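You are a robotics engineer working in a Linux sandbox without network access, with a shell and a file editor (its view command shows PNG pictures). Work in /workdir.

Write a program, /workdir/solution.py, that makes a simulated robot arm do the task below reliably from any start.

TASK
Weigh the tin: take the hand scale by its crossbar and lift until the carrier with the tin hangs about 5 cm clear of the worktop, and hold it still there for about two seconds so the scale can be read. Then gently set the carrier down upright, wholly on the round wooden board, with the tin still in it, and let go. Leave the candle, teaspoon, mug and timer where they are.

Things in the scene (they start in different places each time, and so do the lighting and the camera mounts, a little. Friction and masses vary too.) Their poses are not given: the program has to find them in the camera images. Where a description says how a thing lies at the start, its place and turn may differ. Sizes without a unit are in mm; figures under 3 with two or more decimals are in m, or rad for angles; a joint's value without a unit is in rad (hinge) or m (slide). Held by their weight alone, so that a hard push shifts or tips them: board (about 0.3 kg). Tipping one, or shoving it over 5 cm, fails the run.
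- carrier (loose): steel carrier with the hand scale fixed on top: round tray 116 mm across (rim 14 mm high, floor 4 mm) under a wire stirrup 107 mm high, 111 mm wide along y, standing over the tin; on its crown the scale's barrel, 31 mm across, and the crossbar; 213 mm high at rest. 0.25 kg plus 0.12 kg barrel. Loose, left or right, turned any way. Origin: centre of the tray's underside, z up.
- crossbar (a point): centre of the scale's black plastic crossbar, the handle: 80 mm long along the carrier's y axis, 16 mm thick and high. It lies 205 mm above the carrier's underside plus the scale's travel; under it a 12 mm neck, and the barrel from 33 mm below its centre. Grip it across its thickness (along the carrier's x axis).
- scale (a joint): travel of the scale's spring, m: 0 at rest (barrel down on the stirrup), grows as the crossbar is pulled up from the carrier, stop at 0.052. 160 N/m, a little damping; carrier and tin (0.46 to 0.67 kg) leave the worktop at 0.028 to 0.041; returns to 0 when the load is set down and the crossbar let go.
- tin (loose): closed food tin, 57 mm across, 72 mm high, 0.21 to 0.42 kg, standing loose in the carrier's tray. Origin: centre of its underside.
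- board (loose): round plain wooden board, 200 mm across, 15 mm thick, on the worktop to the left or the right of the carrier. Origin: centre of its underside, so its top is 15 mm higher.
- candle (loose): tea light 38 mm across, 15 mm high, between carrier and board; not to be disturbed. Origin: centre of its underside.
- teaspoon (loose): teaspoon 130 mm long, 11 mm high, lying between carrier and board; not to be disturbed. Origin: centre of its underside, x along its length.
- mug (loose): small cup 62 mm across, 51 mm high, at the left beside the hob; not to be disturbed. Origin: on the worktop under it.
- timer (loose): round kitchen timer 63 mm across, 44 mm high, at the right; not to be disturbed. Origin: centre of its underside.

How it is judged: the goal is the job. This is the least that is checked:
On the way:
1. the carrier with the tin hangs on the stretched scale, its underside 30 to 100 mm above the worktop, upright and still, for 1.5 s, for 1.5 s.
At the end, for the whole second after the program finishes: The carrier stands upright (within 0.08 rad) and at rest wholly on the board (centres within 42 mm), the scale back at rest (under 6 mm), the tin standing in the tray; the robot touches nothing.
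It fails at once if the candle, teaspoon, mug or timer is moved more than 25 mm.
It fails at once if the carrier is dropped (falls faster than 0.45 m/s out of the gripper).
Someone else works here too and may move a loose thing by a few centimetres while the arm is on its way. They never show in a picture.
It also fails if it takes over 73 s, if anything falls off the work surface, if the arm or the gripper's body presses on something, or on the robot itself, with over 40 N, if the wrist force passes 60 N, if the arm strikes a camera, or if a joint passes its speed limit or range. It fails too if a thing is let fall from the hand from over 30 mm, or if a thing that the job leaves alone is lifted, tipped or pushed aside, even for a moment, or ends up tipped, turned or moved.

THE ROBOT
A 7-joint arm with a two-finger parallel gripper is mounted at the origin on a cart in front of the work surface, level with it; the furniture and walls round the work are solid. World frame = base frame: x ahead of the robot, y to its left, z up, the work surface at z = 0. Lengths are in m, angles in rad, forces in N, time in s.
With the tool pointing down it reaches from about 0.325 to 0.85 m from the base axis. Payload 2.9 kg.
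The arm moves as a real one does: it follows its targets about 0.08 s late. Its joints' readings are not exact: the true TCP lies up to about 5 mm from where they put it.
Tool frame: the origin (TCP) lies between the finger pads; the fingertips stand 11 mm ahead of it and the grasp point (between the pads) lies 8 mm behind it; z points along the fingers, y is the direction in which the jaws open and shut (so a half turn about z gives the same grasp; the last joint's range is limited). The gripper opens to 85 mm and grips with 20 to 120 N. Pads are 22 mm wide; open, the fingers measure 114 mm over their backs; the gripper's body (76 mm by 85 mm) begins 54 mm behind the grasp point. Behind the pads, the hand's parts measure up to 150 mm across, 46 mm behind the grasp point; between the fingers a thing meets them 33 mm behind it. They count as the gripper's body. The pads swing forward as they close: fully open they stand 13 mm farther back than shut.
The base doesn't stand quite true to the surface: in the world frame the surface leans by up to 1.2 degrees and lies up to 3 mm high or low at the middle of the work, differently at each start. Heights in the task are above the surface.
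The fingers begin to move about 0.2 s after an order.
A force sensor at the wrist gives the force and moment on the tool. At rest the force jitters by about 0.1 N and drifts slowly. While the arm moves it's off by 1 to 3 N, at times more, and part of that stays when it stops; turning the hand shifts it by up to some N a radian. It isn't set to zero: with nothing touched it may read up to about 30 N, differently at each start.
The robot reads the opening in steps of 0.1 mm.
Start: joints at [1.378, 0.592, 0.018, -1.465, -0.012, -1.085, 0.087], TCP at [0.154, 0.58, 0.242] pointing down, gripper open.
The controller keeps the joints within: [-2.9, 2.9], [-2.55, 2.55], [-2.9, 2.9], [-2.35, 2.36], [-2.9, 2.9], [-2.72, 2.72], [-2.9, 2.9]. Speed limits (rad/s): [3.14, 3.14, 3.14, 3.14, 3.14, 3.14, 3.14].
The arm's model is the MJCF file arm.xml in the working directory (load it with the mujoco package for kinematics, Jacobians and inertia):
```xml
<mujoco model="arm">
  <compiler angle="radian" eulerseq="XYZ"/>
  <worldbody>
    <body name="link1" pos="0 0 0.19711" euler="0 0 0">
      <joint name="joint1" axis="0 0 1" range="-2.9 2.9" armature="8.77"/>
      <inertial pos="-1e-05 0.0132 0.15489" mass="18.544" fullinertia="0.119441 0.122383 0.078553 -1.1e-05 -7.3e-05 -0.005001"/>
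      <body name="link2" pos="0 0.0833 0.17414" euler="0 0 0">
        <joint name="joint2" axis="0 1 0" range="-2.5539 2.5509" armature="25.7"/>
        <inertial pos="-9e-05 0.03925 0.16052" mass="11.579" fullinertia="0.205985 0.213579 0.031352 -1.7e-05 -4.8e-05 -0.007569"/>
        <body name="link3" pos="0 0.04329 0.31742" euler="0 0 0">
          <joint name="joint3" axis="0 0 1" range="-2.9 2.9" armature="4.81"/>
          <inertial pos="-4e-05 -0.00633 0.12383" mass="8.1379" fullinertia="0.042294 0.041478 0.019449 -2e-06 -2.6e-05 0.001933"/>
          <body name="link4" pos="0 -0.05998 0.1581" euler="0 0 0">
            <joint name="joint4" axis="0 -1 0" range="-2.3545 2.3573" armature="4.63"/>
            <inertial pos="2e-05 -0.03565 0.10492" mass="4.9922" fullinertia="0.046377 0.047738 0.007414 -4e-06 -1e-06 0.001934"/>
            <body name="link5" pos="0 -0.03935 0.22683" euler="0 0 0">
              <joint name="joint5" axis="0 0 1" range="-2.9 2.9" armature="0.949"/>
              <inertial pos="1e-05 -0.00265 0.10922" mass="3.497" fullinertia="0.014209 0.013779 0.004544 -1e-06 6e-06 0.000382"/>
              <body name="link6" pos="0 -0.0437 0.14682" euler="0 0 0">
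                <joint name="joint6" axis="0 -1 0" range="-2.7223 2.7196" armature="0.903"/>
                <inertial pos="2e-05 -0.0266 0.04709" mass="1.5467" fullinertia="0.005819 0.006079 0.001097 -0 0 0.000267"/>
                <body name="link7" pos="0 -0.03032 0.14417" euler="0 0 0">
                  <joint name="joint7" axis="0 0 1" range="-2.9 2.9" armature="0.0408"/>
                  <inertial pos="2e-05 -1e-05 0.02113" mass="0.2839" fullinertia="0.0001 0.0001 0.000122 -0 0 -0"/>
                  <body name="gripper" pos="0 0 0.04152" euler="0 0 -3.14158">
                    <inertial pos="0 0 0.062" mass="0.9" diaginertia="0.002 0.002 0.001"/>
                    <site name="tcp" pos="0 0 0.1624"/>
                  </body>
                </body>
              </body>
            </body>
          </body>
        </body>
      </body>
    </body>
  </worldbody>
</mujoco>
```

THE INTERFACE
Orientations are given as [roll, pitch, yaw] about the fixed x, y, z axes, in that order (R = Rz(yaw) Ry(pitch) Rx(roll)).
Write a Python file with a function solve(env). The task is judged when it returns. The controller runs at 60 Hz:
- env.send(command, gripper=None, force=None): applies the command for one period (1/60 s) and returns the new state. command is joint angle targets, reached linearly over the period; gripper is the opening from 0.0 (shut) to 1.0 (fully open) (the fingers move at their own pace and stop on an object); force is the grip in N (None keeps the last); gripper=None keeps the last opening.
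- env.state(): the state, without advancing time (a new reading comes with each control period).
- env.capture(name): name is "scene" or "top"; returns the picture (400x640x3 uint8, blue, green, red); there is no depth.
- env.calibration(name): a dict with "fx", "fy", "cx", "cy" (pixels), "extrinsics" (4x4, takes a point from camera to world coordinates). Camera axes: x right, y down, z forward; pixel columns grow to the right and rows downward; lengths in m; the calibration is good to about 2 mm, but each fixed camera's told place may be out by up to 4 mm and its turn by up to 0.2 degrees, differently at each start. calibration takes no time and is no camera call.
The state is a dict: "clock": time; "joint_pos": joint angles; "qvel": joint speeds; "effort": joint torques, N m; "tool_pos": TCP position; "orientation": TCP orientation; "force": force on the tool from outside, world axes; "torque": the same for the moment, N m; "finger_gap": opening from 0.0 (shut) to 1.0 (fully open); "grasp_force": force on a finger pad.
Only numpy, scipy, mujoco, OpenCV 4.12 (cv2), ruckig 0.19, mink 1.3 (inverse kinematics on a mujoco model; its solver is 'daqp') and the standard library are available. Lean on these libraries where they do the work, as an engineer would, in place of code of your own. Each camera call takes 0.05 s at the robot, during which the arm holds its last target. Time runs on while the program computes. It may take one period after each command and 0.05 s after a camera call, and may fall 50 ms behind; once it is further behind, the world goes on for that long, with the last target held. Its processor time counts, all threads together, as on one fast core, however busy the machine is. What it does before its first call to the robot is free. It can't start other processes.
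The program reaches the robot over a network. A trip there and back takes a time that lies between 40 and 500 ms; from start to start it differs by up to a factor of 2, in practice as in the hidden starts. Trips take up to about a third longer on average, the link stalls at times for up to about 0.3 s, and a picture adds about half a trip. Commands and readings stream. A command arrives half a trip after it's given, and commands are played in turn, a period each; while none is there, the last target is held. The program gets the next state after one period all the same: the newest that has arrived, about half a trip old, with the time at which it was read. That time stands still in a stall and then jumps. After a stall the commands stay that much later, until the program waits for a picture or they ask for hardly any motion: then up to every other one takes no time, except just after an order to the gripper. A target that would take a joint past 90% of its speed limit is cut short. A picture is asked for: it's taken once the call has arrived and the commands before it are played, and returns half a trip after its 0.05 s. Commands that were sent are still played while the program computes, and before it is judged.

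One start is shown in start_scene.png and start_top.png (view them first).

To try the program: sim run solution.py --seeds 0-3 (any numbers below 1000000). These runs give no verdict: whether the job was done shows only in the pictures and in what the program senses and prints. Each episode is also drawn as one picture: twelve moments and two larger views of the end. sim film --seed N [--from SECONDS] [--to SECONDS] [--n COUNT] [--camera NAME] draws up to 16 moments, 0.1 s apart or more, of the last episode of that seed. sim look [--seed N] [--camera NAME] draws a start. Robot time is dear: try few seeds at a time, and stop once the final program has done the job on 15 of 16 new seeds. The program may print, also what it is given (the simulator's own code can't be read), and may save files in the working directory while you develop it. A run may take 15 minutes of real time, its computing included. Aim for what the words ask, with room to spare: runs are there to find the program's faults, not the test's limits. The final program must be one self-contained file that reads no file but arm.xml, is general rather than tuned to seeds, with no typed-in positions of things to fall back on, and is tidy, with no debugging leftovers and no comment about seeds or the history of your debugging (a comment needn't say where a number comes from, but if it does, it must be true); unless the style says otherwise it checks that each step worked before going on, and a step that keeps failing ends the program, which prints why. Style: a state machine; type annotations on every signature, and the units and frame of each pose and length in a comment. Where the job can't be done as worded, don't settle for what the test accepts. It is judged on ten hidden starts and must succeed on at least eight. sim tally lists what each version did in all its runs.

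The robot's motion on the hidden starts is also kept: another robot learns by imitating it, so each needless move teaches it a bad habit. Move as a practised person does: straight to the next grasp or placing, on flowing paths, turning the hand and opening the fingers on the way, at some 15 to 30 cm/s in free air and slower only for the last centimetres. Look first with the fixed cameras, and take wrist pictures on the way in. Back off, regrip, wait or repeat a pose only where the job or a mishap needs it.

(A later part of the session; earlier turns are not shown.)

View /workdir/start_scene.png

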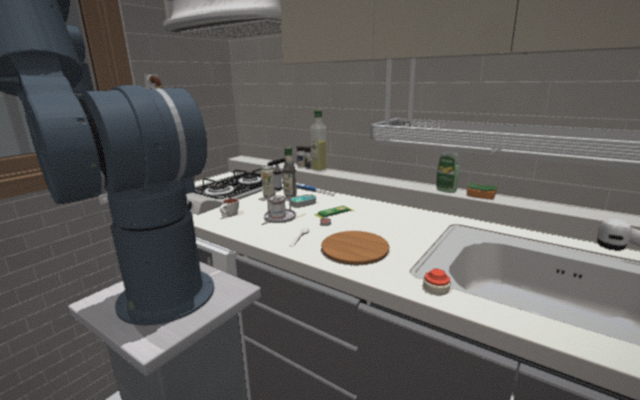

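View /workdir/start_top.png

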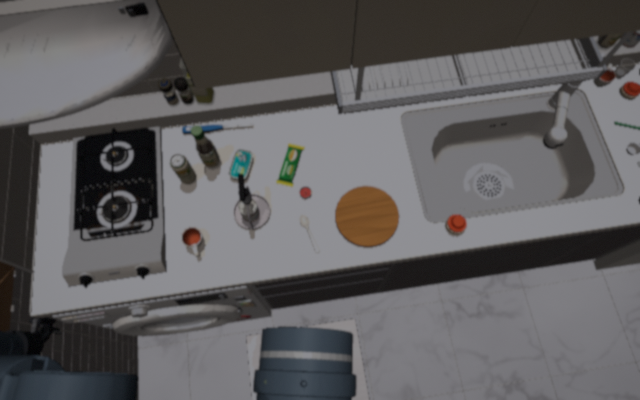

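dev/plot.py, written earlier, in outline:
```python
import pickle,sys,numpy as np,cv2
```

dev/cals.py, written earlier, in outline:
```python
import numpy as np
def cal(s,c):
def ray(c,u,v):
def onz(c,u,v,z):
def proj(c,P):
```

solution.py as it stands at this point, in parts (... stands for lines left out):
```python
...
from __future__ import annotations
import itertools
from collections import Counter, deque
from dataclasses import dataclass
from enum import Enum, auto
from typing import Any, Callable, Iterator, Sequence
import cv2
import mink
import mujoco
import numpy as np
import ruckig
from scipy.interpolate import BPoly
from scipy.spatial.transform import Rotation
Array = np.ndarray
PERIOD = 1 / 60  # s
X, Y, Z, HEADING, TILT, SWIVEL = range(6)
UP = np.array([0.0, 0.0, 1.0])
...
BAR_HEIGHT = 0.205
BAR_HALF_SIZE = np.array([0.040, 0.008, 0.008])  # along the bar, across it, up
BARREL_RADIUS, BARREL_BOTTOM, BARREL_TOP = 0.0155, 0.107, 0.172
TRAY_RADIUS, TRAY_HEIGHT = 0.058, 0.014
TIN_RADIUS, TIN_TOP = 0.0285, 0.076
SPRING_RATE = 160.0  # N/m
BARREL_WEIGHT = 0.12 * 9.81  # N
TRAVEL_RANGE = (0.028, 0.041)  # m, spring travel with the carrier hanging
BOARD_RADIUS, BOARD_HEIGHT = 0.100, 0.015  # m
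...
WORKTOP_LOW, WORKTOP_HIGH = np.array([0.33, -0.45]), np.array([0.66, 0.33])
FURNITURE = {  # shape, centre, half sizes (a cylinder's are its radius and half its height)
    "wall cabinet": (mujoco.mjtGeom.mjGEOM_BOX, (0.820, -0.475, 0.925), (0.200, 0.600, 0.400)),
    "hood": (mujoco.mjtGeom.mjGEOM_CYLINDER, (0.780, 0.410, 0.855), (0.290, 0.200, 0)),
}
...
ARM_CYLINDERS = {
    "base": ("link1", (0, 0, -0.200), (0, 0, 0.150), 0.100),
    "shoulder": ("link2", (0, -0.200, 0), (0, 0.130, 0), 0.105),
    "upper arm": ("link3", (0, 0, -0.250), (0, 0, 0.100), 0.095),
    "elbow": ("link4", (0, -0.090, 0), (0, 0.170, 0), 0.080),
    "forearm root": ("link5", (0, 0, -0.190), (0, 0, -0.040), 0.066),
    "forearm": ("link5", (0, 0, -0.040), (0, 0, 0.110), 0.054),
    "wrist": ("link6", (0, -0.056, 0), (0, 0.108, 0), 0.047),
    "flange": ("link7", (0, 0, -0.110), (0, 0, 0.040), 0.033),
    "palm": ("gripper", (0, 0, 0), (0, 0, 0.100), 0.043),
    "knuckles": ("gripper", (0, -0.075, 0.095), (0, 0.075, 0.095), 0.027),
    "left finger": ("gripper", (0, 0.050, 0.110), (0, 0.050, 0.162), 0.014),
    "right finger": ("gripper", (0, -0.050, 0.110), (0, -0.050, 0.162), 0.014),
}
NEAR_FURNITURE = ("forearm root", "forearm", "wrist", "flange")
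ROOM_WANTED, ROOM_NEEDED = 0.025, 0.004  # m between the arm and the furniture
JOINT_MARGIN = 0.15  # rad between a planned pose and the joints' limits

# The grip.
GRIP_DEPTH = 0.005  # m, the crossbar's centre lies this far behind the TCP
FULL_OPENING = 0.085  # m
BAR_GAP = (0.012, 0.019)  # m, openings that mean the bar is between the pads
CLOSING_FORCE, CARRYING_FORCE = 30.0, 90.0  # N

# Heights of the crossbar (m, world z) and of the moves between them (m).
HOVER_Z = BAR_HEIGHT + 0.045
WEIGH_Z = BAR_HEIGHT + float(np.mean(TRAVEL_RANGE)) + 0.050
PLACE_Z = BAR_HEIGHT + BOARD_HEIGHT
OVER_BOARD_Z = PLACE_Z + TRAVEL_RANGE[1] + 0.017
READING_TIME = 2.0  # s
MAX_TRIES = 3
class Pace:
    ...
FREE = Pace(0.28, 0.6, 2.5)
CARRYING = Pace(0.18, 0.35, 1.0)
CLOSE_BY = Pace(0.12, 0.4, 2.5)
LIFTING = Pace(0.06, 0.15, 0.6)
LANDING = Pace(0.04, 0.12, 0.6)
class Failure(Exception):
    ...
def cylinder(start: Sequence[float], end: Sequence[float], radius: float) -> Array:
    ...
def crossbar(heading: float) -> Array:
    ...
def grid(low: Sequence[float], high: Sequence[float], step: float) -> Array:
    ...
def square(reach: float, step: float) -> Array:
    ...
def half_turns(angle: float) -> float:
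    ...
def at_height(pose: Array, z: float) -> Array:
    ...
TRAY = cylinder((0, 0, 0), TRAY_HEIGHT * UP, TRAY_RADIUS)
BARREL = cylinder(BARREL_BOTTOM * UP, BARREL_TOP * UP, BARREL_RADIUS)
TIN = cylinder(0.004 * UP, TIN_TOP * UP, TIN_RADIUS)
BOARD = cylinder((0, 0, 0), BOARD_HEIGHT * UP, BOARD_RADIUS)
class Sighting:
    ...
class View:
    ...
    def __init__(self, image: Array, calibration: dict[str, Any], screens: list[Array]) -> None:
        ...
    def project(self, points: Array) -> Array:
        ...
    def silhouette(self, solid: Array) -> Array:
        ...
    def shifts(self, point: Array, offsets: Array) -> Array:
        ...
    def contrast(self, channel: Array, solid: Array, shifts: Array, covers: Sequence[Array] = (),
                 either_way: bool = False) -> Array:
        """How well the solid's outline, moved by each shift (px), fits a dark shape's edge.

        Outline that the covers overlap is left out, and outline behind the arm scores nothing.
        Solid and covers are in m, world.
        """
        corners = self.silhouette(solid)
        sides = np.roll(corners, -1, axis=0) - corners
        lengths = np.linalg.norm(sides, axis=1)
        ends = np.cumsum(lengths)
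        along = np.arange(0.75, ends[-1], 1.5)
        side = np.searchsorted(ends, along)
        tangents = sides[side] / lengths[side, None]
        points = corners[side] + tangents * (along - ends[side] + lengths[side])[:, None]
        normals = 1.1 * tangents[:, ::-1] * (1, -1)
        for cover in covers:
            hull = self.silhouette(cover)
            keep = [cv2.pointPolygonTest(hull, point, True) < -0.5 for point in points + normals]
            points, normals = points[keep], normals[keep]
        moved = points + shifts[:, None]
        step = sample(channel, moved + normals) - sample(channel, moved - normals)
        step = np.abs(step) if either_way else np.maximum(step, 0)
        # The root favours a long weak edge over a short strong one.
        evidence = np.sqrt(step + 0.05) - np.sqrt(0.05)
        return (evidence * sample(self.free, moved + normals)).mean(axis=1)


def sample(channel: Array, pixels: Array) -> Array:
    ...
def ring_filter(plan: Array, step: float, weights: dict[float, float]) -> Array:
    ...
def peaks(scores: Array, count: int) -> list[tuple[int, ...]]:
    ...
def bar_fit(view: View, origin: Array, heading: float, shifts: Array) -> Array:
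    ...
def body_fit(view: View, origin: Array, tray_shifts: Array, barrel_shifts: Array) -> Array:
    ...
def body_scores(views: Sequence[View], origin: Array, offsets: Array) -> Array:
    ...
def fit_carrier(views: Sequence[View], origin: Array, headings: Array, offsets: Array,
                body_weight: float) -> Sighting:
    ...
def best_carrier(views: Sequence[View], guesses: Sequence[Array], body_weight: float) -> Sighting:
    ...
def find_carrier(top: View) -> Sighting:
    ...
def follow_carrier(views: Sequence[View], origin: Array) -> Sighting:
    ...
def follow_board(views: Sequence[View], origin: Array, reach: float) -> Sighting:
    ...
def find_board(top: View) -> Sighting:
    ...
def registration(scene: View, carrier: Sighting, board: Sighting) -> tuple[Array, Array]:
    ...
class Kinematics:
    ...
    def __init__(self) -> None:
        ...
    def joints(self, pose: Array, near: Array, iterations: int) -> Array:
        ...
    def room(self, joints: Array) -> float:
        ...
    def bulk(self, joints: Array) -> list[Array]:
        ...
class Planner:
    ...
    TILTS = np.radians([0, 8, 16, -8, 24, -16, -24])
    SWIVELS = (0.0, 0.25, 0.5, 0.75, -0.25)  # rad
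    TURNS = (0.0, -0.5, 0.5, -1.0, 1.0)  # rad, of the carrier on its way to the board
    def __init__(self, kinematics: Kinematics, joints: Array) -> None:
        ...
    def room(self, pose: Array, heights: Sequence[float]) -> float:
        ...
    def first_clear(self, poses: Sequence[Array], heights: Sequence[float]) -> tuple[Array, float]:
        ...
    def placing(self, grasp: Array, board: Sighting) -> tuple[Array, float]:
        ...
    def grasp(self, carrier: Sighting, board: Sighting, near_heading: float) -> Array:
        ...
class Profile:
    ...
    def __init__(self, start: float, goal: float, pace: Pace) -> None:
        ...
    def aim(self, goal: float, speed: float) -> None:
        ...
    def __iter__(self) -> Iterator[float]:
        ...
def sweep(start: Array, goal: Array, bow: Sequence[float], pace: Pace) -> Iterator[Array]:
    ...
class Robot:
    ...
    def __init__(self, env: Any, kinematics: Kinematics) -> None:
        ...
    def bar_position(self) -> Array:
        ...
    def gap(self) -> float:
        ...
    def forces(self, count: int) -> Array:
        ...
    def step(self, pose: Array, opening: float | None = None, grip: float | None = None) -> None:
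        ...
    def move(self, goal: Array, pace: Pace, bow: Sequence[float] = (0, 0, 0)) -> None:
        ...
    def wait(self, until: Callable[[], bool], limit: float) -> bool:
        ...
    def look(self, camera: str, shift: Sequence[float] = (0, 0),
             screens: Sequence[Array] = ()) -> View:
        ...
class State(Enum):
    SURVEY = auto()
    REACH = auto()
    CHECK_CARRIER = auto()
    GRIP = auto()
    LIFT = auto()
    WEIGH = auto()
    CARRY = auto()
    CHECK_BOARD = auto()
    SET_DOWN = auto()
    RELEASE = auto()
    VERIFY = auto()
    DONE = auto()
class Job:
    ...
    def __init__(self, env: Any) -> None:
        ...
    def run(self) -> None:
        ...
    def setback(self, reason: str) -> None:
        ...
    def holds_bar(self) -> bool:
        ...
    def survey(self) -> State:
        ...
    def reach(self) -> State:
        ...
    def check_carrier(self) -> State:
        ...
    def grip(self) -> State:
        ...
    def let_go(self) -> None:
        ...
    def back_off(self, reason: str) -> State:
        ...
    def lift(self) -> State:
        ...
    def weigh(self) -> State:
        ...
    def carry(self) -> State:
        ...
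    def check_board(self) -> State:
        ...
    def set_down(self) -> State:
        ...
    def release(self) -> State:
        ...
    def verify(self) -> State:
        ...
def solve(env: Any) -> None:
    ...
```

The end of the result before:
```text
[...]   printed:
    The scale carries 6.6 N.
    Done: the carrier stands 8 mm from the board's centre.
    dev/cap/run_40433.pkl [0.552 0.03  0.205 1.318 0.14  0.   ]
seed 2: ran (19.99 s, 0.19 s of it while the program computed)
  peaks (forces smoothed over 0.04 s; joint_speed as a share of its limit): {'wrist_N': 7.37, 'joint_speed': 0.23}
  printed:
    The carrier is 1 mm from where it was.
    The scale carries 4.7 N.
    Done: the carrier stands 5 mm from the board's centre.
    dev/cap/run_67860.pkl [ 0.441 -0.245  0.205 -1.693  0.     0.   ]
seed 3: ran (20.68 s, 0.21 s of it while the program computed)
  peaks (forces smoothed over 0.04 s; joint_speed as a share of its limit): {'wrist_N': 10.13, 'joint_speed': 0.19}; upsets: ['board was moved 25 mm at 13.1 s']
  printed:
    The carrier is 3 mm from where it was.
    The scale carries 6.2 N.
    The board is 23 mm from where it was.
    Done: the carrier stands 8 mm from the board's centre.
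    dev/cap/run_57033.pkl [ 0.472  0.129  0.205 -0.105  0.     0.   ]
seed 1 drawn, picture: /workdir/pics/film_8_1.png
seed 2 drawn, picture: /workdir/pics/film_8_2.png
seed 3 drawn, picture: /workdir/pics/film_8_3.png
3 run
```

```bash
cd /workdir; cat > dev/ana.py <<'E'
import sys,pickle,numpy as np,cv2
sys.path[:0]=['.','dev']
from plot import plot
from scipy.spatial.transform import Rotation as Ro
np.set_printoptions(precision=2,suppress=True,linewidth=200)
def load(f):
    d=pickle.load(open(f,'rb'));L=d['log'];return d,lambda k:np.array([l[k] for l in L])
if __name__=='__main__':
  ims=[]
  for f in sys.argv[1:]:
    d,g=load(f'dev/cap/run_{f}.pkl');t=g('clock');tags=g('tag');F=g('force');gap=g('finger_gap')*85
    k=np.where((tags=='grip')&(gap>45))[0][-10:];f0=F[k].mean(0);F=F-f0
    R=Ro.from_euler('xyz',g('orientation'));z=(g('tool_pos')-.005*R.apply([0,0,1]))[:,2]
    jaw=R[int(k[-1])].apply([0,1,0]); c=[i for i in range(k[-1],k[-1]+30) if np.linalg.norm(F[i,:2])>.7 or gap[i]<16.5][0]
    rel=np.where(tags=='release')[0]; o=[i for i in rel if gap[i]<16][-1]
    print(f,{str(x):round(float(t[tags==x][0]),1) for x in dict.fromkeys(tags)})
    print(f'   contact gap {gap[c]:.1f} side {F[c:c+2].mean(0)@jaw:.1f}; release z {z[o]*1e3:.1f} Fz {F[o-4:o-1,2].mean():.2f} max {F[(tags=="set_down")|(tags=="release"),2].max():.1f} after {F[-10:,2].mean():.2f}; weigh Fz {F[tags=="weigh",2][-30:].mean():.2f}')
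    plot([('z',np.c_[z,g('p')[:,2]]),('F',F),('M',g('torque')-g('torque')[k[-1]])],t,list(tags),'/tmp/p.png',H=190);ims.append(cv2.imread('/tmp/p.png'))
  cv2.imwrite('/tmp/p.png',np.vstack(ims[:4]))
E
python dev/ana.py 40433 67860 57033
```

View /tmp/p.png

View /workdir/pics/film_8_3.png

```text
40433 {'reach': 0.7, 'grip': 4.3, 'lift': 6.0, 'weigh': 8.1, 'carry': 10.3, 'set_down': 12.8, 'release': 15.9}
   contact gap 29.4 side 1.7; release z 221.4 Fz 4.12 max 5.2 after -0.58; weigh Fz -7.81
67860 {'reach': 0.5, 'grip': 5.1, 'lift': 6.9, 'weigh': 9.0, 'carry': 11.1, 'set_down': 14.6, 'release': 17.0}
   contact gap 21.5 side 0.3; release z 226.5 Fz -1.24 max 1.1 after 0.82; weigh Fz -5.84
57033 {'reach': 0.7, 'grip': 4.2, 'lift': 6.0, 'weigh': 8.1, 'carry': 10.4, 'check_board': 14.1, 'set_down': 15.0, 'release': 17.5}
   contact gap 26.8 side -2.5; release z 217.9 Fz 2.60 max 3.0 after 0.35; weigh Fz -7.43
```

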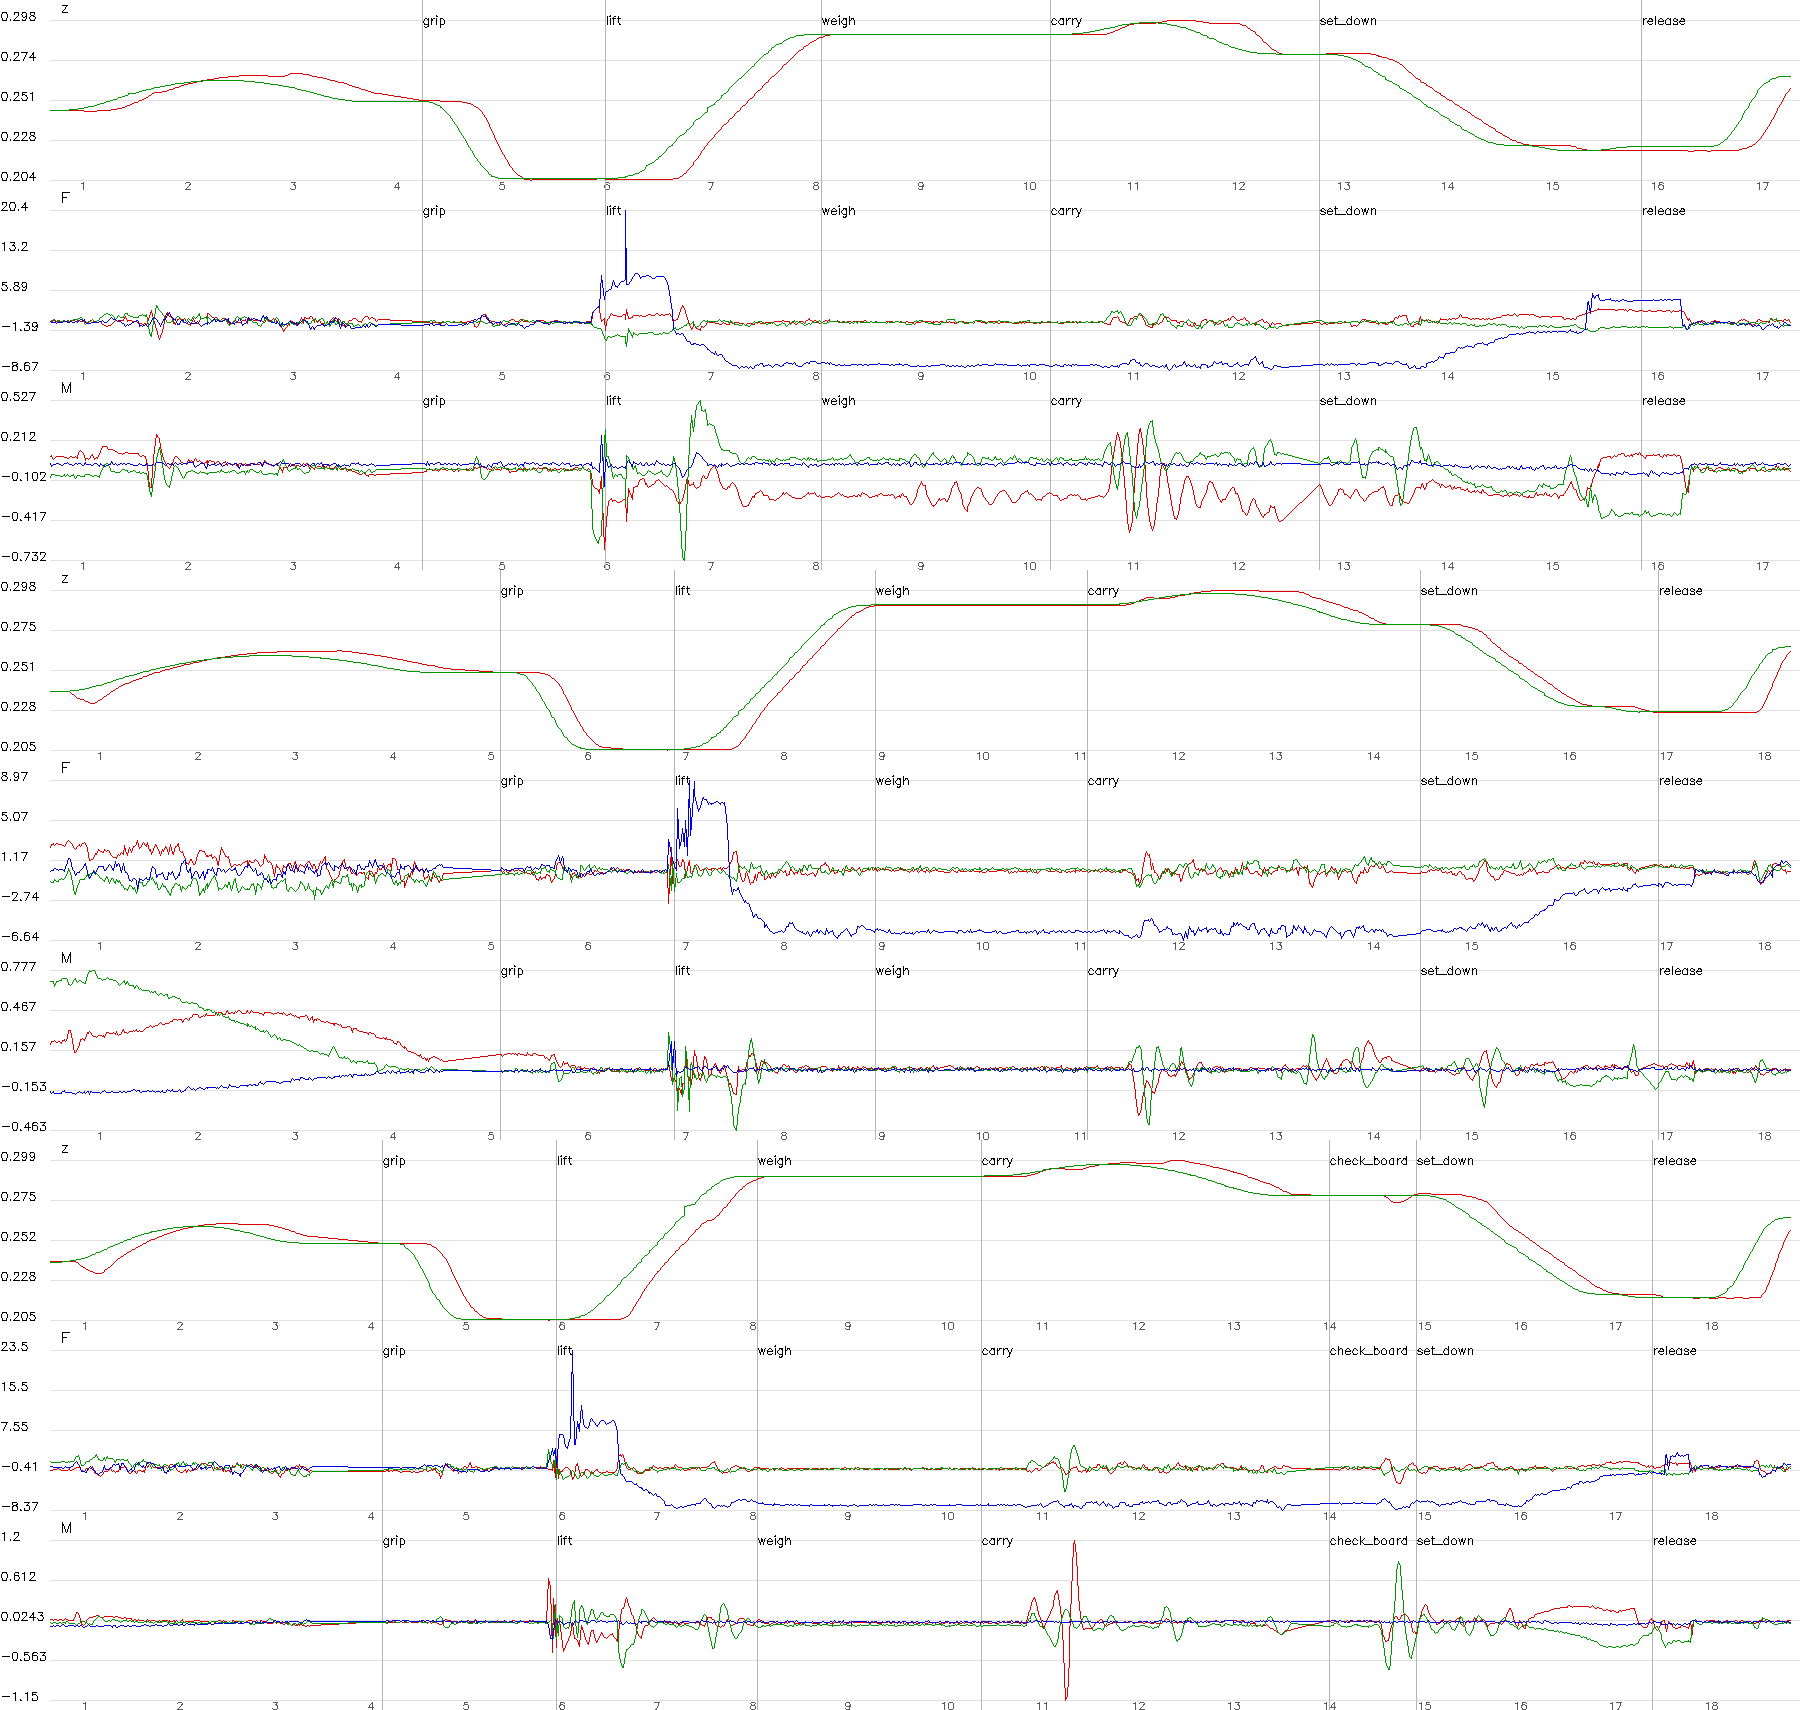

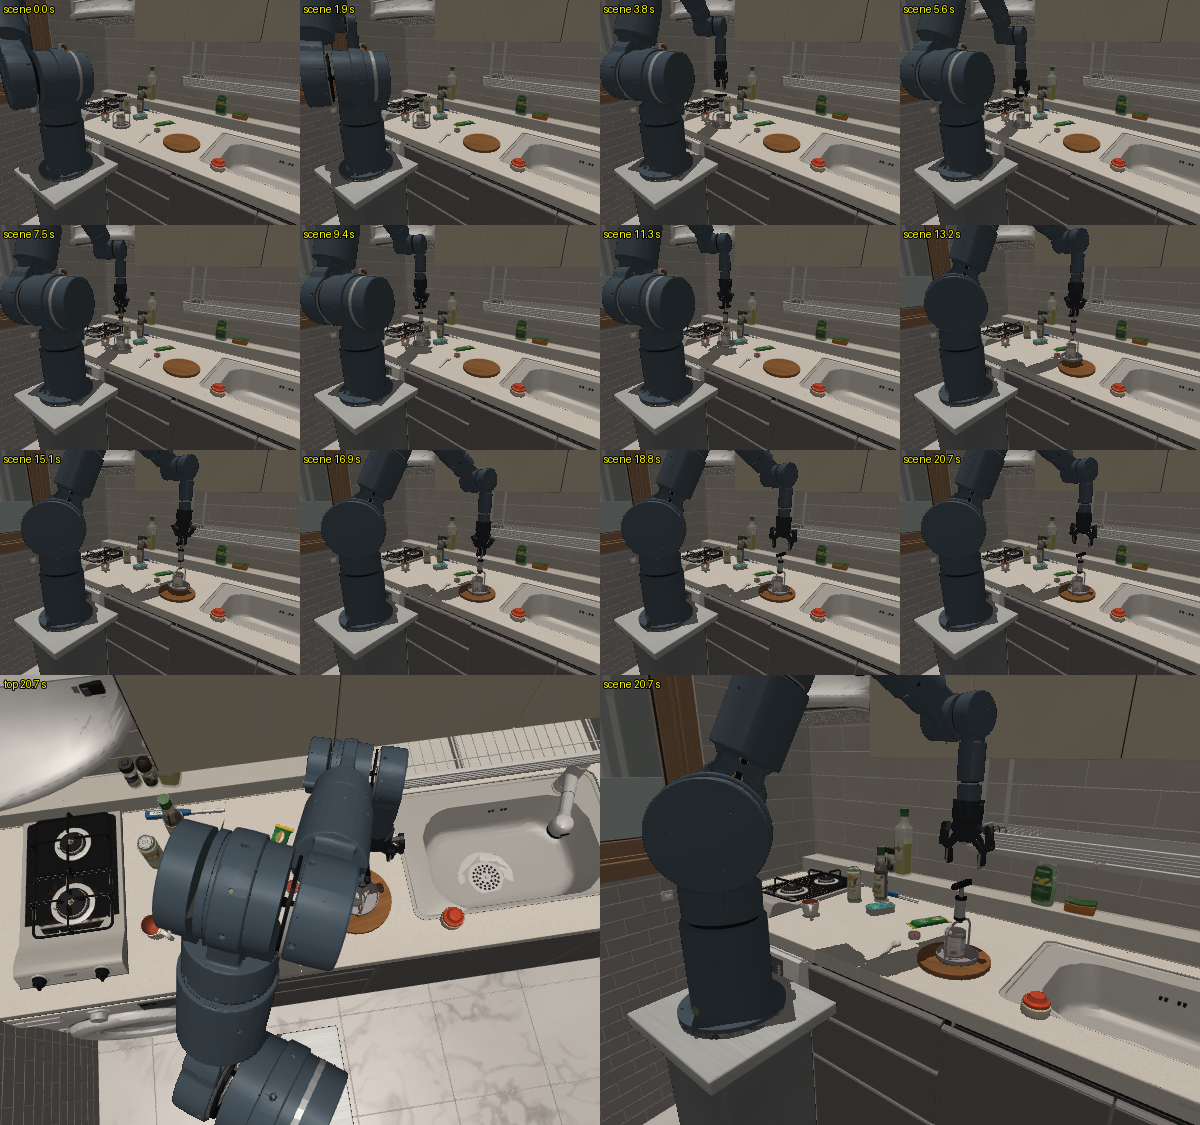

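```bash
cd /workdir; cat > dev/hov.py <<'E'
import sys,pickle,numpy as np,cv2
sys.path[:0]=['.','dev']
from solution import *
from ana import load
K=Kinematics(); rows=[]
def crop(v,im,c,h,mask=True):
    u=v.project(c+[0,0,.12]).astype(int)-[40,45]; cr=cv2.resize((255*(im[u[1]:u[1]+90,u[0]:u[0]+80]/255)**.7).astype(np.uint8),None,fx=5,fy=5,interpolation=cv2.INTER_CUBIC)
    for sol in (crossbar(h),TRAY,BARREL): cv2.polylines(cr,[((v.silhouette(sol+c)-u+.5)*5-.5).round().astype(np.int32)],True,(0,255,255))
    fr=cv2.resize(v.free[u[1]:u[1]+90,u[0]:u[0]+80],None,fx=5,fy=5,interpolation=0); cr[fr<.5,2]=cr[fr<.5,2]//2+70
    return cr
for f in sys.argv[1:]:
    d,g=load(f'dev/cap/run_{f}.pkl'); V=[p for p in d['pics'] if p['name']=='check_carrier'][0]['vars']; c=Sighting(**V['carrier']); row=[]
    for p in d['pics']:
        if p['name'] not in('survey','check_carrier'): continue
        cal=dict(d['cals'][p['cam']])
        if p['cam']=='scene': cal['cx']+=V['carrier_shift'][0];cal['cy']+=V['carrier_shift'][1]
        v=View(p['im'],cal,K.bulk(p['q'])); row.append(crop(v,p['im'],c.origin,c.heading))
        if p['cam']=='scene': print(f,p['name'],V['carrier_shift'],V['board_shift'],c,follow_carrier([v],c.origin))
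    while len(row)<4: row.append(0*row[0])
    rows.append(np.hstack(row[:4]))
cv2.imwrite('/tmp/a.png',np.vstack(rows))
E
python dev/hov.py 40433 67860 57033; python - <<'E'
import sys; sys.path[:0]=['.','dev']
from ana import *
d,g=load('dev/cap/run_57033.pkl');t=g('clock');b=d['pics'][-1]['vars']['board'];b0=d['pics'][2]['vars']['board'];print(b,b0)
for T in(12.4,12.6,12.8,13,13.1,13.3):i=np.searchsorted(t,T);print(T,g('tool_pos')[i]*1e3,(g('tool_pos')[i]-b0['origin'])*1e3)
d,g=load('dev/cap/run_40433.pkl');t=g('clock');k=(t>8.1)&(t<10.3)
print(np.c_[t[k],(g('tool_pos')[k]-g('p')[k,:3])*1e3,g('torque')[k]][::4])
E
sim film --seed 3 --from 12.0 --to 13.5 --n 16
```

View /tmp/a.png

```text
40433 survey [2.25 0.  ] [ 2.   -1.25] Sighting(origin=array([0.55, 0.03, 0.  ]), heading=1.3177235852557188, quality=0.6580813130088036) Sighting(origin=array([0.55, 0.03, 0.  ]), heading=1.2479104151759455, quality=1.1896250945169684)
40433 check_carrier [2.25 0.  ] [ 2.   -1.25] Sighting(origin=array([0.55, 0.03, 0.  ]), heading=1.3177235852557188, quality=0.6580813130088036) Sighting(origin=array([0.55, 0.03, 0.  ]), heading=1.2479104151759455, quality=1.1731270365285091)
67860 survey [-0.75  1.  ] [-2.25 -0.75] Sighting(origin=array([ 0.44, -0.24,  0.  ]), heading=1.7976891295541595, quality=0.678426015924972) Sighting(origin=array([ 0.44, -0.24,  0.  ]), heading=1.4486232791552935, quality=1.2167650719352676)
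67860 check_carrier [-0.75  1.  ] [-2.25 -0.75] Sighting(origin=array([ 0.44, -0.24,  0.  ]), heading=1.7976891295541595, quality=0.678426015924972) Sighting(origin=array([ 0.44, -0.24,  0.  ]), heading=1.4486232791552935, quality=1.2127511808303146)
57033 survey [-0.5  0. ] [-2.5  0. ] Sighting(origin=array([0.47, 0.13, 0.  ]), heading=2.766346864411012, quality=0.6440724217712509) Sighting(origin=array([0.47, 0.13, 0.  ]), heading=3.097959422289935, quality=1.220521791483847)
57033 check_carrier [-0.5  0. ] [-2.5  0. ] Sighting(origin=array([0.47, 0.13, 0.  ]), heading=2.766346864411012, quality=0.6440724217712509) Sighting(origin=array([0.47, 0.13, 0.  ]), heading=3.045599544730105, quality=1.1258642294309593)
{'origin': array([ 0.49, -0.28,  0.  ]), 'heading': 0.0, 'quality': 0.28774618107998856} {'origin': array([ 0.5, -0.3,  0. ]), 'heading': 0.0, 'quality': 0.4006650323246807}
12.4 [480.19 -89.02 293.38] [-16.81 208.98 293.38]
12.6 [ 482.92 -125.91  292.64] [-14.08 172.09 292.64]
12.8 [ 484.94 -158.36  290.6 ] [-12.06 139.64 290.6 ]
13 [ 487.55 -202.56  287.14] [ -9.45  95.44 287.14]
13.1 [ 488.09 -211.38  286.32] [ -8.91  86.62 286.32]
13.3 [ 490.15 -246.31  282.57] [ -6.85  51.69 282.57]
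[[ 8.11  0.25 -0.4  -6.05 -0.49  0.17 -0.16]
 [ 8.18  0.18 -0.39 -5.24 -0.49  0.17 -0.17]
 [ 8.23  0.11 -0.37 -4.99 -0.46  0.17 -0.17]
 [ 8.3   0.02 -0.36 -5.01 -0.48  0.18 -0.18]
 [ 8.38  0.   -0.39 -5.01 -0.49  0.19 -0.17]
 [ 8.44  0.04 -0.39 -4.98 -0.47  0.15 -0.16]
 [ 8.5  -0.01 -0.39 -5.02 -0.47  0.17 -0.16]
 [ 8.55  0.02 -0.39 -5.   -0.49  0.17 -0.17]
 [ 8.63  0.01 -0.39 -5.   -0.47  0.16 -0.16]
 [ 8.71  0.02 -0.39 -5.   -0.48  0.17 -0.15]
 [ 8.78  0.02 -0.4  -4.99 -0.48  0.17 -0.16]
 [ 8.83  0.01 -0.4  -5.01 -0.49  0.18 -0.17]
 [ 8.89  0.   -0.39 -5.01 -0.49  0.16 -0.17]
 [ 8.97 -0.04  0.28 -5.   -0.52  0.21 -0.15]
 [ 9.04 -0.01  0.47 -5.   -0.37  0.14 -0.16]
 [ 9.09 -0.01  0.49 -5.   -0.46  0.16 -0.16]
 [ 9.16 -0.08  0.44 -5.01 -0.57  0.21 -0.17]
 [ 9.23  0.02  0.6  -4.99 -0.51  0.16 -0.18]
 [ 9.31  0.08  1.34 -5.09 -0.48  0.16 -0.16]
 [ 9.36  0.07  1.4  -5.11 -0.38  0.19 -0.16]
 [ 9.43  0.13  1.27 -5.06 -0.54  0.15 -0.17]
 [ 9.5   0.05  1.29 -5.1  -0.54  0.21 -0.17]
 [ 9.57  0.12  1.36 -5.08 -0.41  0.13 -0.16]
 [ 9.62  0.1   1.35 -5.06 -0.47  0.19 -0.17]
 [ 9.71  0.07  1.24 -5.1  -0.55  0.17 -0.17]
 [ 9.78  0.1   1.33 -5.08 -0.46  0.17 -0.16]
 [ 9.83  0.12  1.35 -5.07 -0.44  0.14 -0.17]
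 [ 9.91  0.08  1.28 -5.09 -0.53  0.18 -0.16]
 [ 9.97  0.09  1.3  -5.09 -0.5   0.18 -0.15]
 [10.03  0.11  1.33 -5.07 -0.46  0.14 -0.15]
 [10.08  0.09  1.34 -5.08 -0.46  0.19 -0.17]
 [10.17  0.09  1.28 -5.08 -0.51  0.17 -0.16]
 [10.24  0.09  1.32 -5.08 -0.46  0.18 -0.15]]
picture: /workdir/pics/part_0_3.png
```

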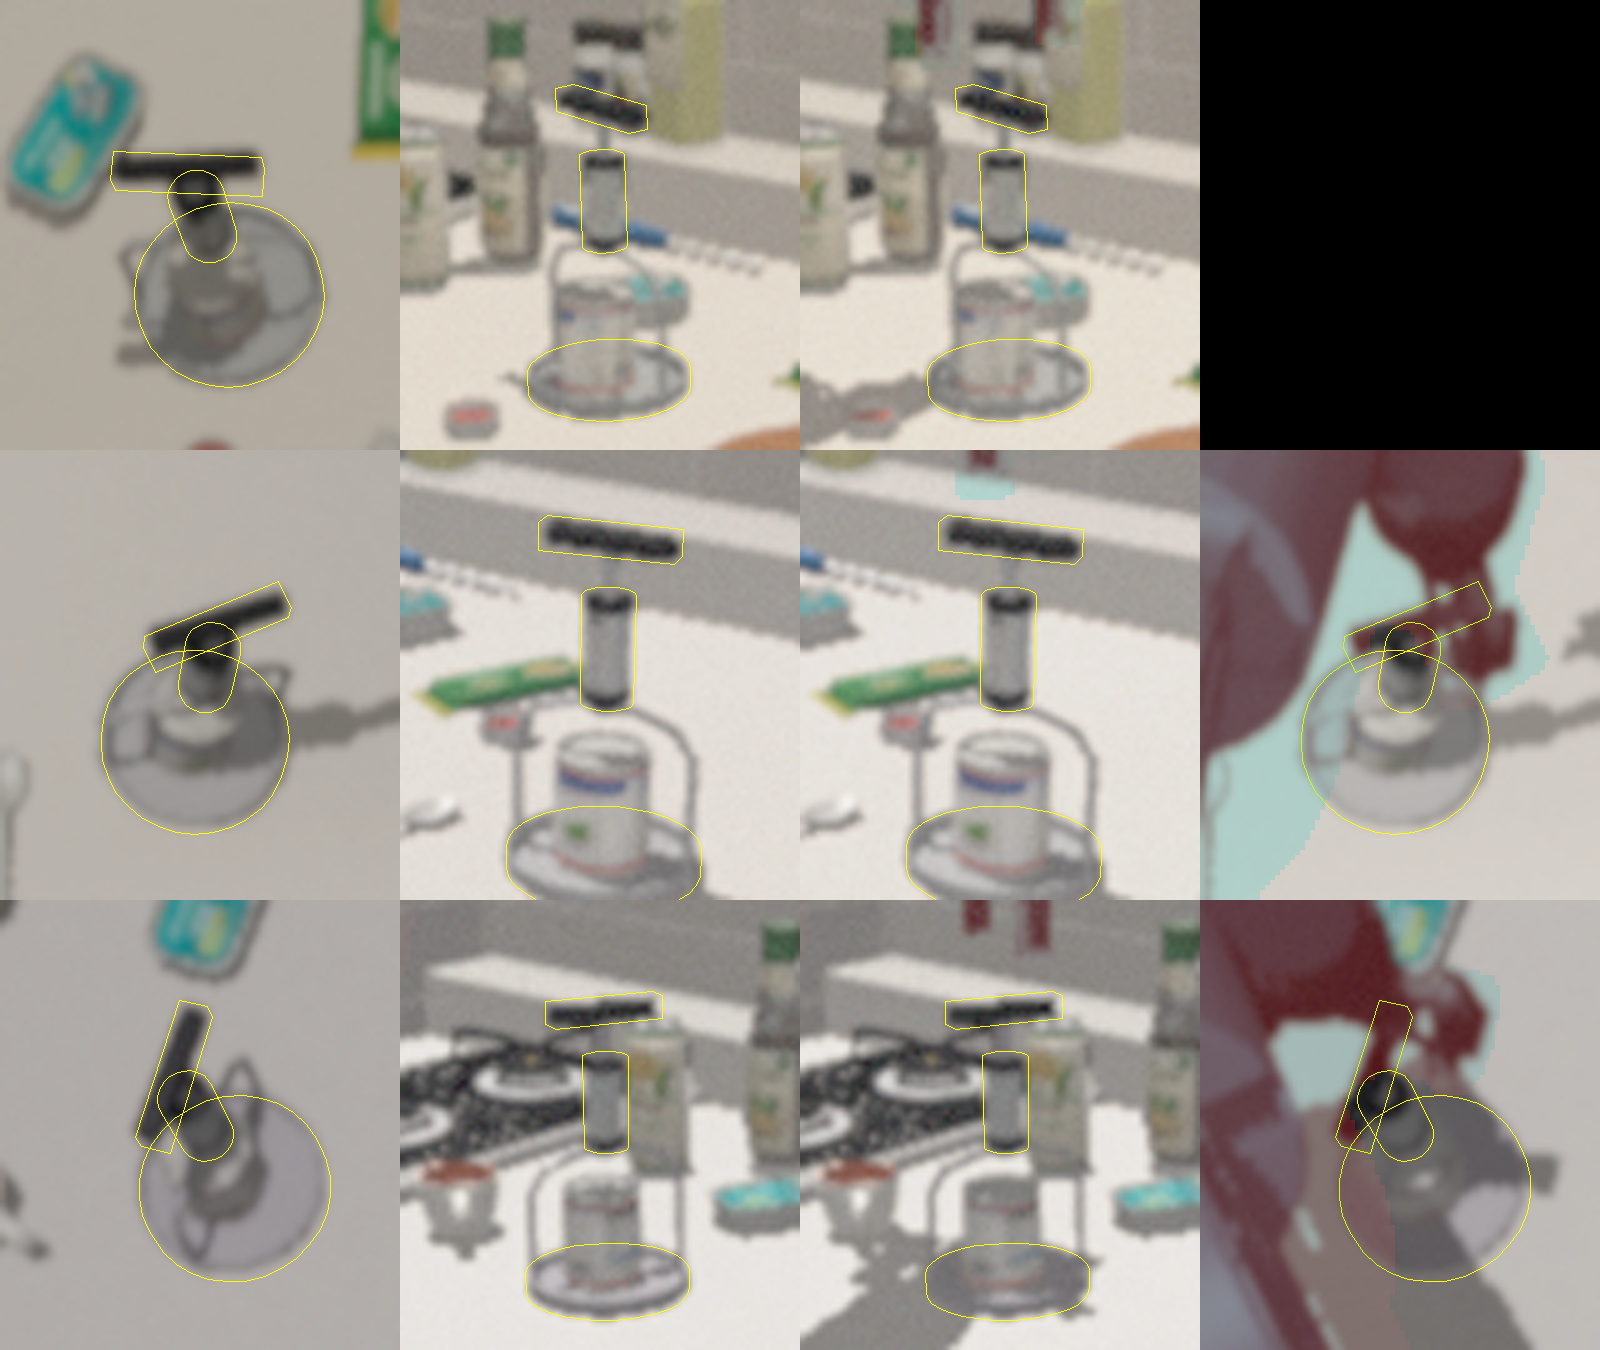

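```bash
cd /workdir; cat > dev/shape.py <<'E'
import sys,pickle,numpy as np,cv2,glob
sys.path[:0]=['.','dev']
import solution as S
from solution import *
from cals import cal
cals=pickle.load(open('dev/topcals.pkl','rb'));res=pickle.load(open('dev/starts.pkl','rb'))
tops={s:View(cv2.imread(f'dev/look/{s}_top.png'),cals[s],[]) for s in range(1,31)}
scs={s:View(cv2.imread(f'dev/look/{s}_scene.png'),cal(s,'scene'),[]) for s in range(1,5)}
def box(l,r): return np.array(list(itertools.product((-1,1),repeat=3)))*[l,r,r]
for name,sh in [('box',box(.04,.008)),('box7',box(.039,.007)),('box6',box(.038,.006))]+[(f'cyl {l} {r}',cylinder((-l,0,0),(l,0,0),r)) for l in(.04,.038,.037) for r in (.008,.007,.0063)]:
    S.crossbar=lambda h:Rotation.from_euler('z',h).apply(sh)+BAR_HEIGHT*UP
    F={s:fit_carrier([v],res[s][0].origin,res[s][0].heading+np.radians(np.arange(-7,7.1,1)),square(.005,.0005),0) for s,v in tops.items()}
    out=[]
    for s,v in scs.items():
        hs=F[s].heading+np.radians(np.arange(-30,31,2));sc=[bar_fit(v,F[s].origin,h,square(3.5,.25)[:,:2]).max() for h in hs];out.append((int(np.degrees(hs[np.argmax(sc)]-F[s].heading).round()),round(float(max(sc)),2)))
    print(name,np.mean([f.quality for f in F.values()]).round(3),out,(F[1].origin*1e3).round(1),(F[4].origin*1e3).round(1),np.degrees(F[4].heading).round())
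E
python dev/shape.py
```

View /workdir/pics/part_0_3.png

```text
box 0.535 [(-4, 0.56), (-18, 0.56), (18, 0.59), (16, 0.42)] [551.5  30.    0. ] [ 466. -201.    0.] 169.0
box7 0.617 [(-2, 0.64), (-12, 0.68), (20, 0.65), (14, 0.52)] [553.5  30.5   0. ] [ 467. -201.    0.] 169.0
box6 0.694 [(-2, 0.71), (-8, 0.76), (10, 0.71), (8, 0.6)] [555.  30.   0.] [ 468.5 -202.5    0. ] 173.0
cyl 0.04 0.008 0.63 [(-8, 0.7), (-12, 0.73), (18, 0.67), (12, 0.57)] [555.  30.   0.] [ 466.  -201.5    0. ] 171.0
cyl 0.04 0.007 0.675 [(-6, 0.74), (-12, 0.78), (18, 0.71), (10, 0.59)] [555.5  30.5   0. ] [ 466.5 -201.5    0. ] 171.0
cyl 0.04 0.0063 0.694 [(-8, 0.75), (-10, 0.79), (12, 0.73), (8, 0.6)] [556.   30.5   0. ] [ 466.5 -202.     0. ] 172.0
cyl 0.038 0.008 0.663 [(-4, 0.71), (-10, 0.75), (16, 0.68), (6, 0.59)] [555.5  30.5   0. ] [ 469.5 -203.     0. ] 175.0
cyl 0.038 0.007 0.708 [(-8, 0.74), (-10, 0.79), (10, 0.73), (6, 0.62)] [555.5  30.5   0. ] [ 469.5 -203.5    0. ] 175.0
cyl 0.038 0.0063 0.728 [(-6, 0.76), (-8, 0.8), (10, 0.75), (8, 0.61)] [556.   30.5   0. ] [ 468.5 -202.     0. ] 172.0
cyl 0.037 0.008 0.674 [(-4, 0.71), (-6, 0.75), (14, 0.69), (8, 0.61)] [554.5  30.    0. ] [ 469.5 -203.     0. ] 174.0
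cyl 0.037 0.007 0.719 [(-6, 0.74), (-6, 0.79), (6, 0.74), (6, 0.62)] [555.5  29.5   0. ] [ 469.5 -203.     0. ] 173.0
cyl 0.037 0.0063 0.736 [(-4, 0.75), (-4, 0.81), (8, 0.77), (4, 0.62)] [555.5  30.    0. ] [ 470. -204.    0.] 177.0
```

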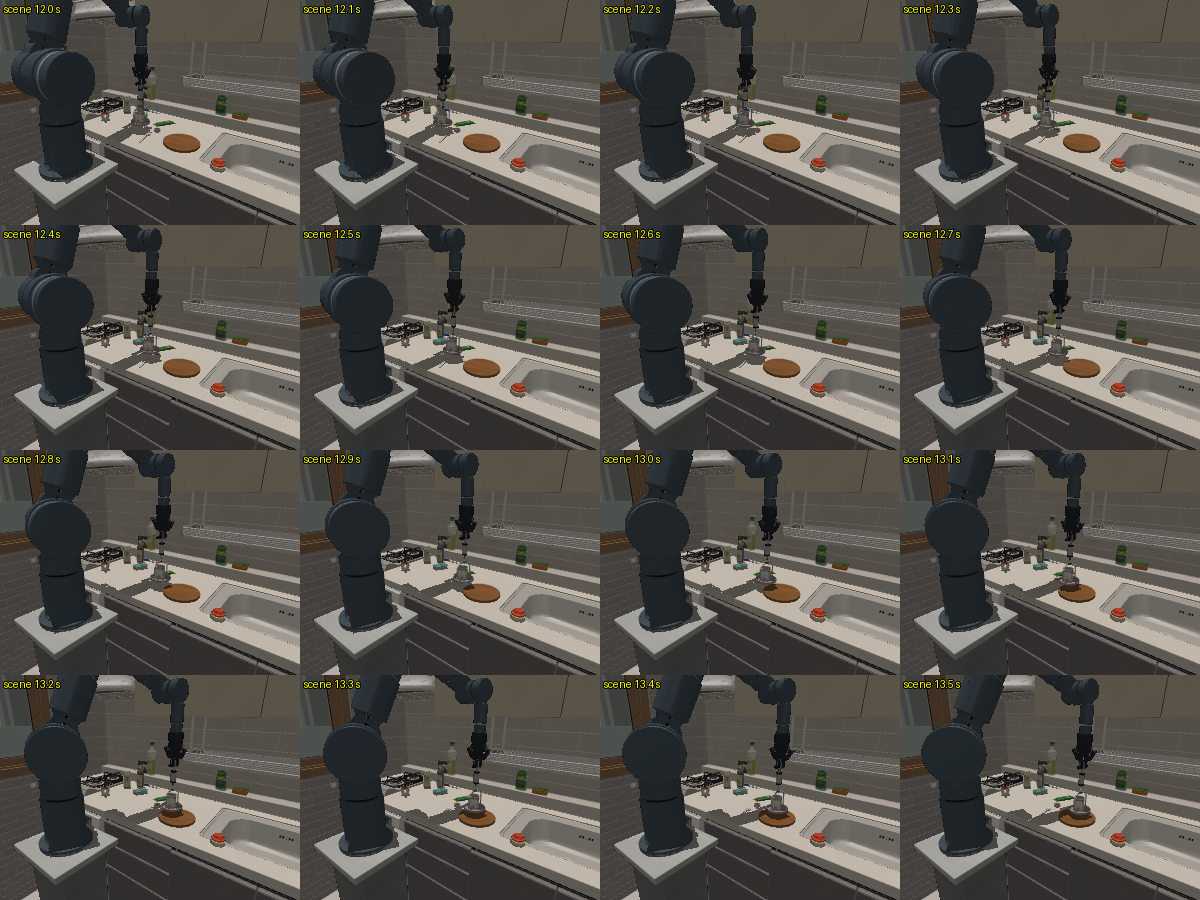

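```bash
cd /workdir; python - <<'E'
s=open('solution.py').read()
s=s.replace('''        normals = 1.1 * tangents[:, ::-1] * (1, -1)
''','''        normals = tangents[:, ::-1] * (1, -1)
        points = points - BLUR_INSET * normals
''')
s=s.replace('''# The grip.
''','''BLUR_INSET = 0.5  # px: blur eats this far into a dark shape's outline

# The grip.
''')
open('solution.py','w').write(s)
E
cat > dev/shape.py <<'E'
import sys,pickle,numpy as np,cv2,glob
sys.path[:0]=['.','dev']
import solution as S
from solution import *
from cals import cal
cals=pickle.load(open('dev/topcals.pkl','rb'));res=pickle.load(open('dev/starts.pkl','rb'))
tops={s:View(cv2.imread(f'dev/look/{s}_top.png'),cals[s],[]) for s in range(1,31)}
scs={s:View(cv2.imread(f'dev/look/{s}_scene.png'),cal(s,'scene'),[]) for s in range(1,5)}
for ins in (0,.3,.5,.7,.9):
  S.BLUR_INSET=ins
  sq=square(.006,.001);px=square(4,.25)[:,:2]
  print('inset',ins,'tray/barrel/board top',[np.mean([v.contrast(getattr(v,ch),sol+res[s][k].origin,v.shifts(res[s][k].origin,sq),[BARREL+res[s][0].origin] if sol is TRAY else [crossbar(res[s][0].heading)+res[s][0].origin] if sol is BARREL else []).max() for s,v in tops.items()]).round(3) for sol,ch,k in((TRAY,'lightness',0),(BARREL,'lightness',0),(BOARD,'blueness',1))],
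   'scene',[np.mean([v.contrast(getattr(v,ch),sol+res[s][k].origin,px,either_way=sol is BARREL).max() for s,v in scs.items()]).round(3) for sol,ch,k in((TRAY,'lightness',0),(BARREL,'lightness',0),(BOARD,'blueness',1))])
  if ins<.4: continue
  for l in(.04,.038):
    sh=cylinder((-l,0,0),(l,0,0),.008)
    S.crossbar=lambda h:Rotation.from_euler('z',h).apply(sh)+BAR_HEIGHT*UP
    F={s:fit_carrier([v],res[s][0].origin,res[s][0].heading+np.radians(np.arange(-9,9.1,1)),square(.005,.001),.3) for s,v in tops.items()}
    out=[]
    for s,v in scs.items():
        hs=F[s].heading+np.radians(np.arange(-30,31,2));sc=[bar_fit(v,F[s].origin,h,square(3.5,.25)[:,:2]).max() for h in hs];out.append((int(np.degrees(hs[np.argmax(sc)]-F[s].heading).round()),round(float(max(sc)),2)))
    print('  ',l,np.mean([f.quality for f in F.values()]).round(3),out,(F[1].origin*1e3).round(1),(F[4].origin*1e3).round(1),np.degrees(F[4].heading).round())
E
python dev/shape.py
```

```text
inset 0 tray/barrel/board top [np.float64(0.274), np.float64(0.472), np.float64(0.397)] scene [np.float64(0.389), np.float64(0.421), np.float64(0.329)]
inset 0.3 tray/barrel/board top [np.float64(0.264), np.float64(0.492), np.float64(0.454)] scene [np.float64(0.407), np.float64(0.454), np.float64(0.378)]
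inset 0.5 tray/barrel/board top [np.float64(0.25), np.float64(0.499), np.float64(0.487)] scene [np.float64(0.41), np.float64(0.467), np.float64(0.407)]
   0.04 0.775 [(-4, 0.72), (-12, 0.76), (10, 0.7), (8, 0.58)] [555.  30.   0.] [ 467. -203.    0.] 173.0
   0.038 0.803 [(-2, 0.72), (-4, 0.77), (6, 0.72), (4, 0.59)] [555.  30.   0.] [ 469. -203.    0.] 175.0
inset 0.7 tray/barrel/board top [np.float64(0.231), np.float64(0.499), np.float64(0.513)] scene [np.float64(0.402), np.float64(0.469), np.float64(0.431)]
   0.04 0.782 [(-4, 0.72), (-6, 0.76), (8, 0.71), (6, 0.57)] [555.  30.   0.] [ 468. -203.    0.] 174.0
   0.038 0.806 [(-2, 0.73), (-4, 0.77), (4, 0.74), (2, 0.59)] [555.  30.   0.] [ 469. -204.    0.] 176.0
inset 0.9 tray/barrel/board top [np.float64(0.213), np.float64(0.497), np.float64(0.531)] scene [np.float64(0.386), np.float64(0.467), np.float64(0.446)]
   0.04 0.779 [(-2, 0.72), (-6, 0.76), (8, 0.72), (6, 0.56)] [556.  30.   0.] [ 468. -203.    0.] 175.0
   0.038 0.797 [(-2, 0.72), (-2, 0.76), (0, 0.73), (2, 0.57)] [556.  30.   0.] [ 470. -204.    0.] 177.0
```

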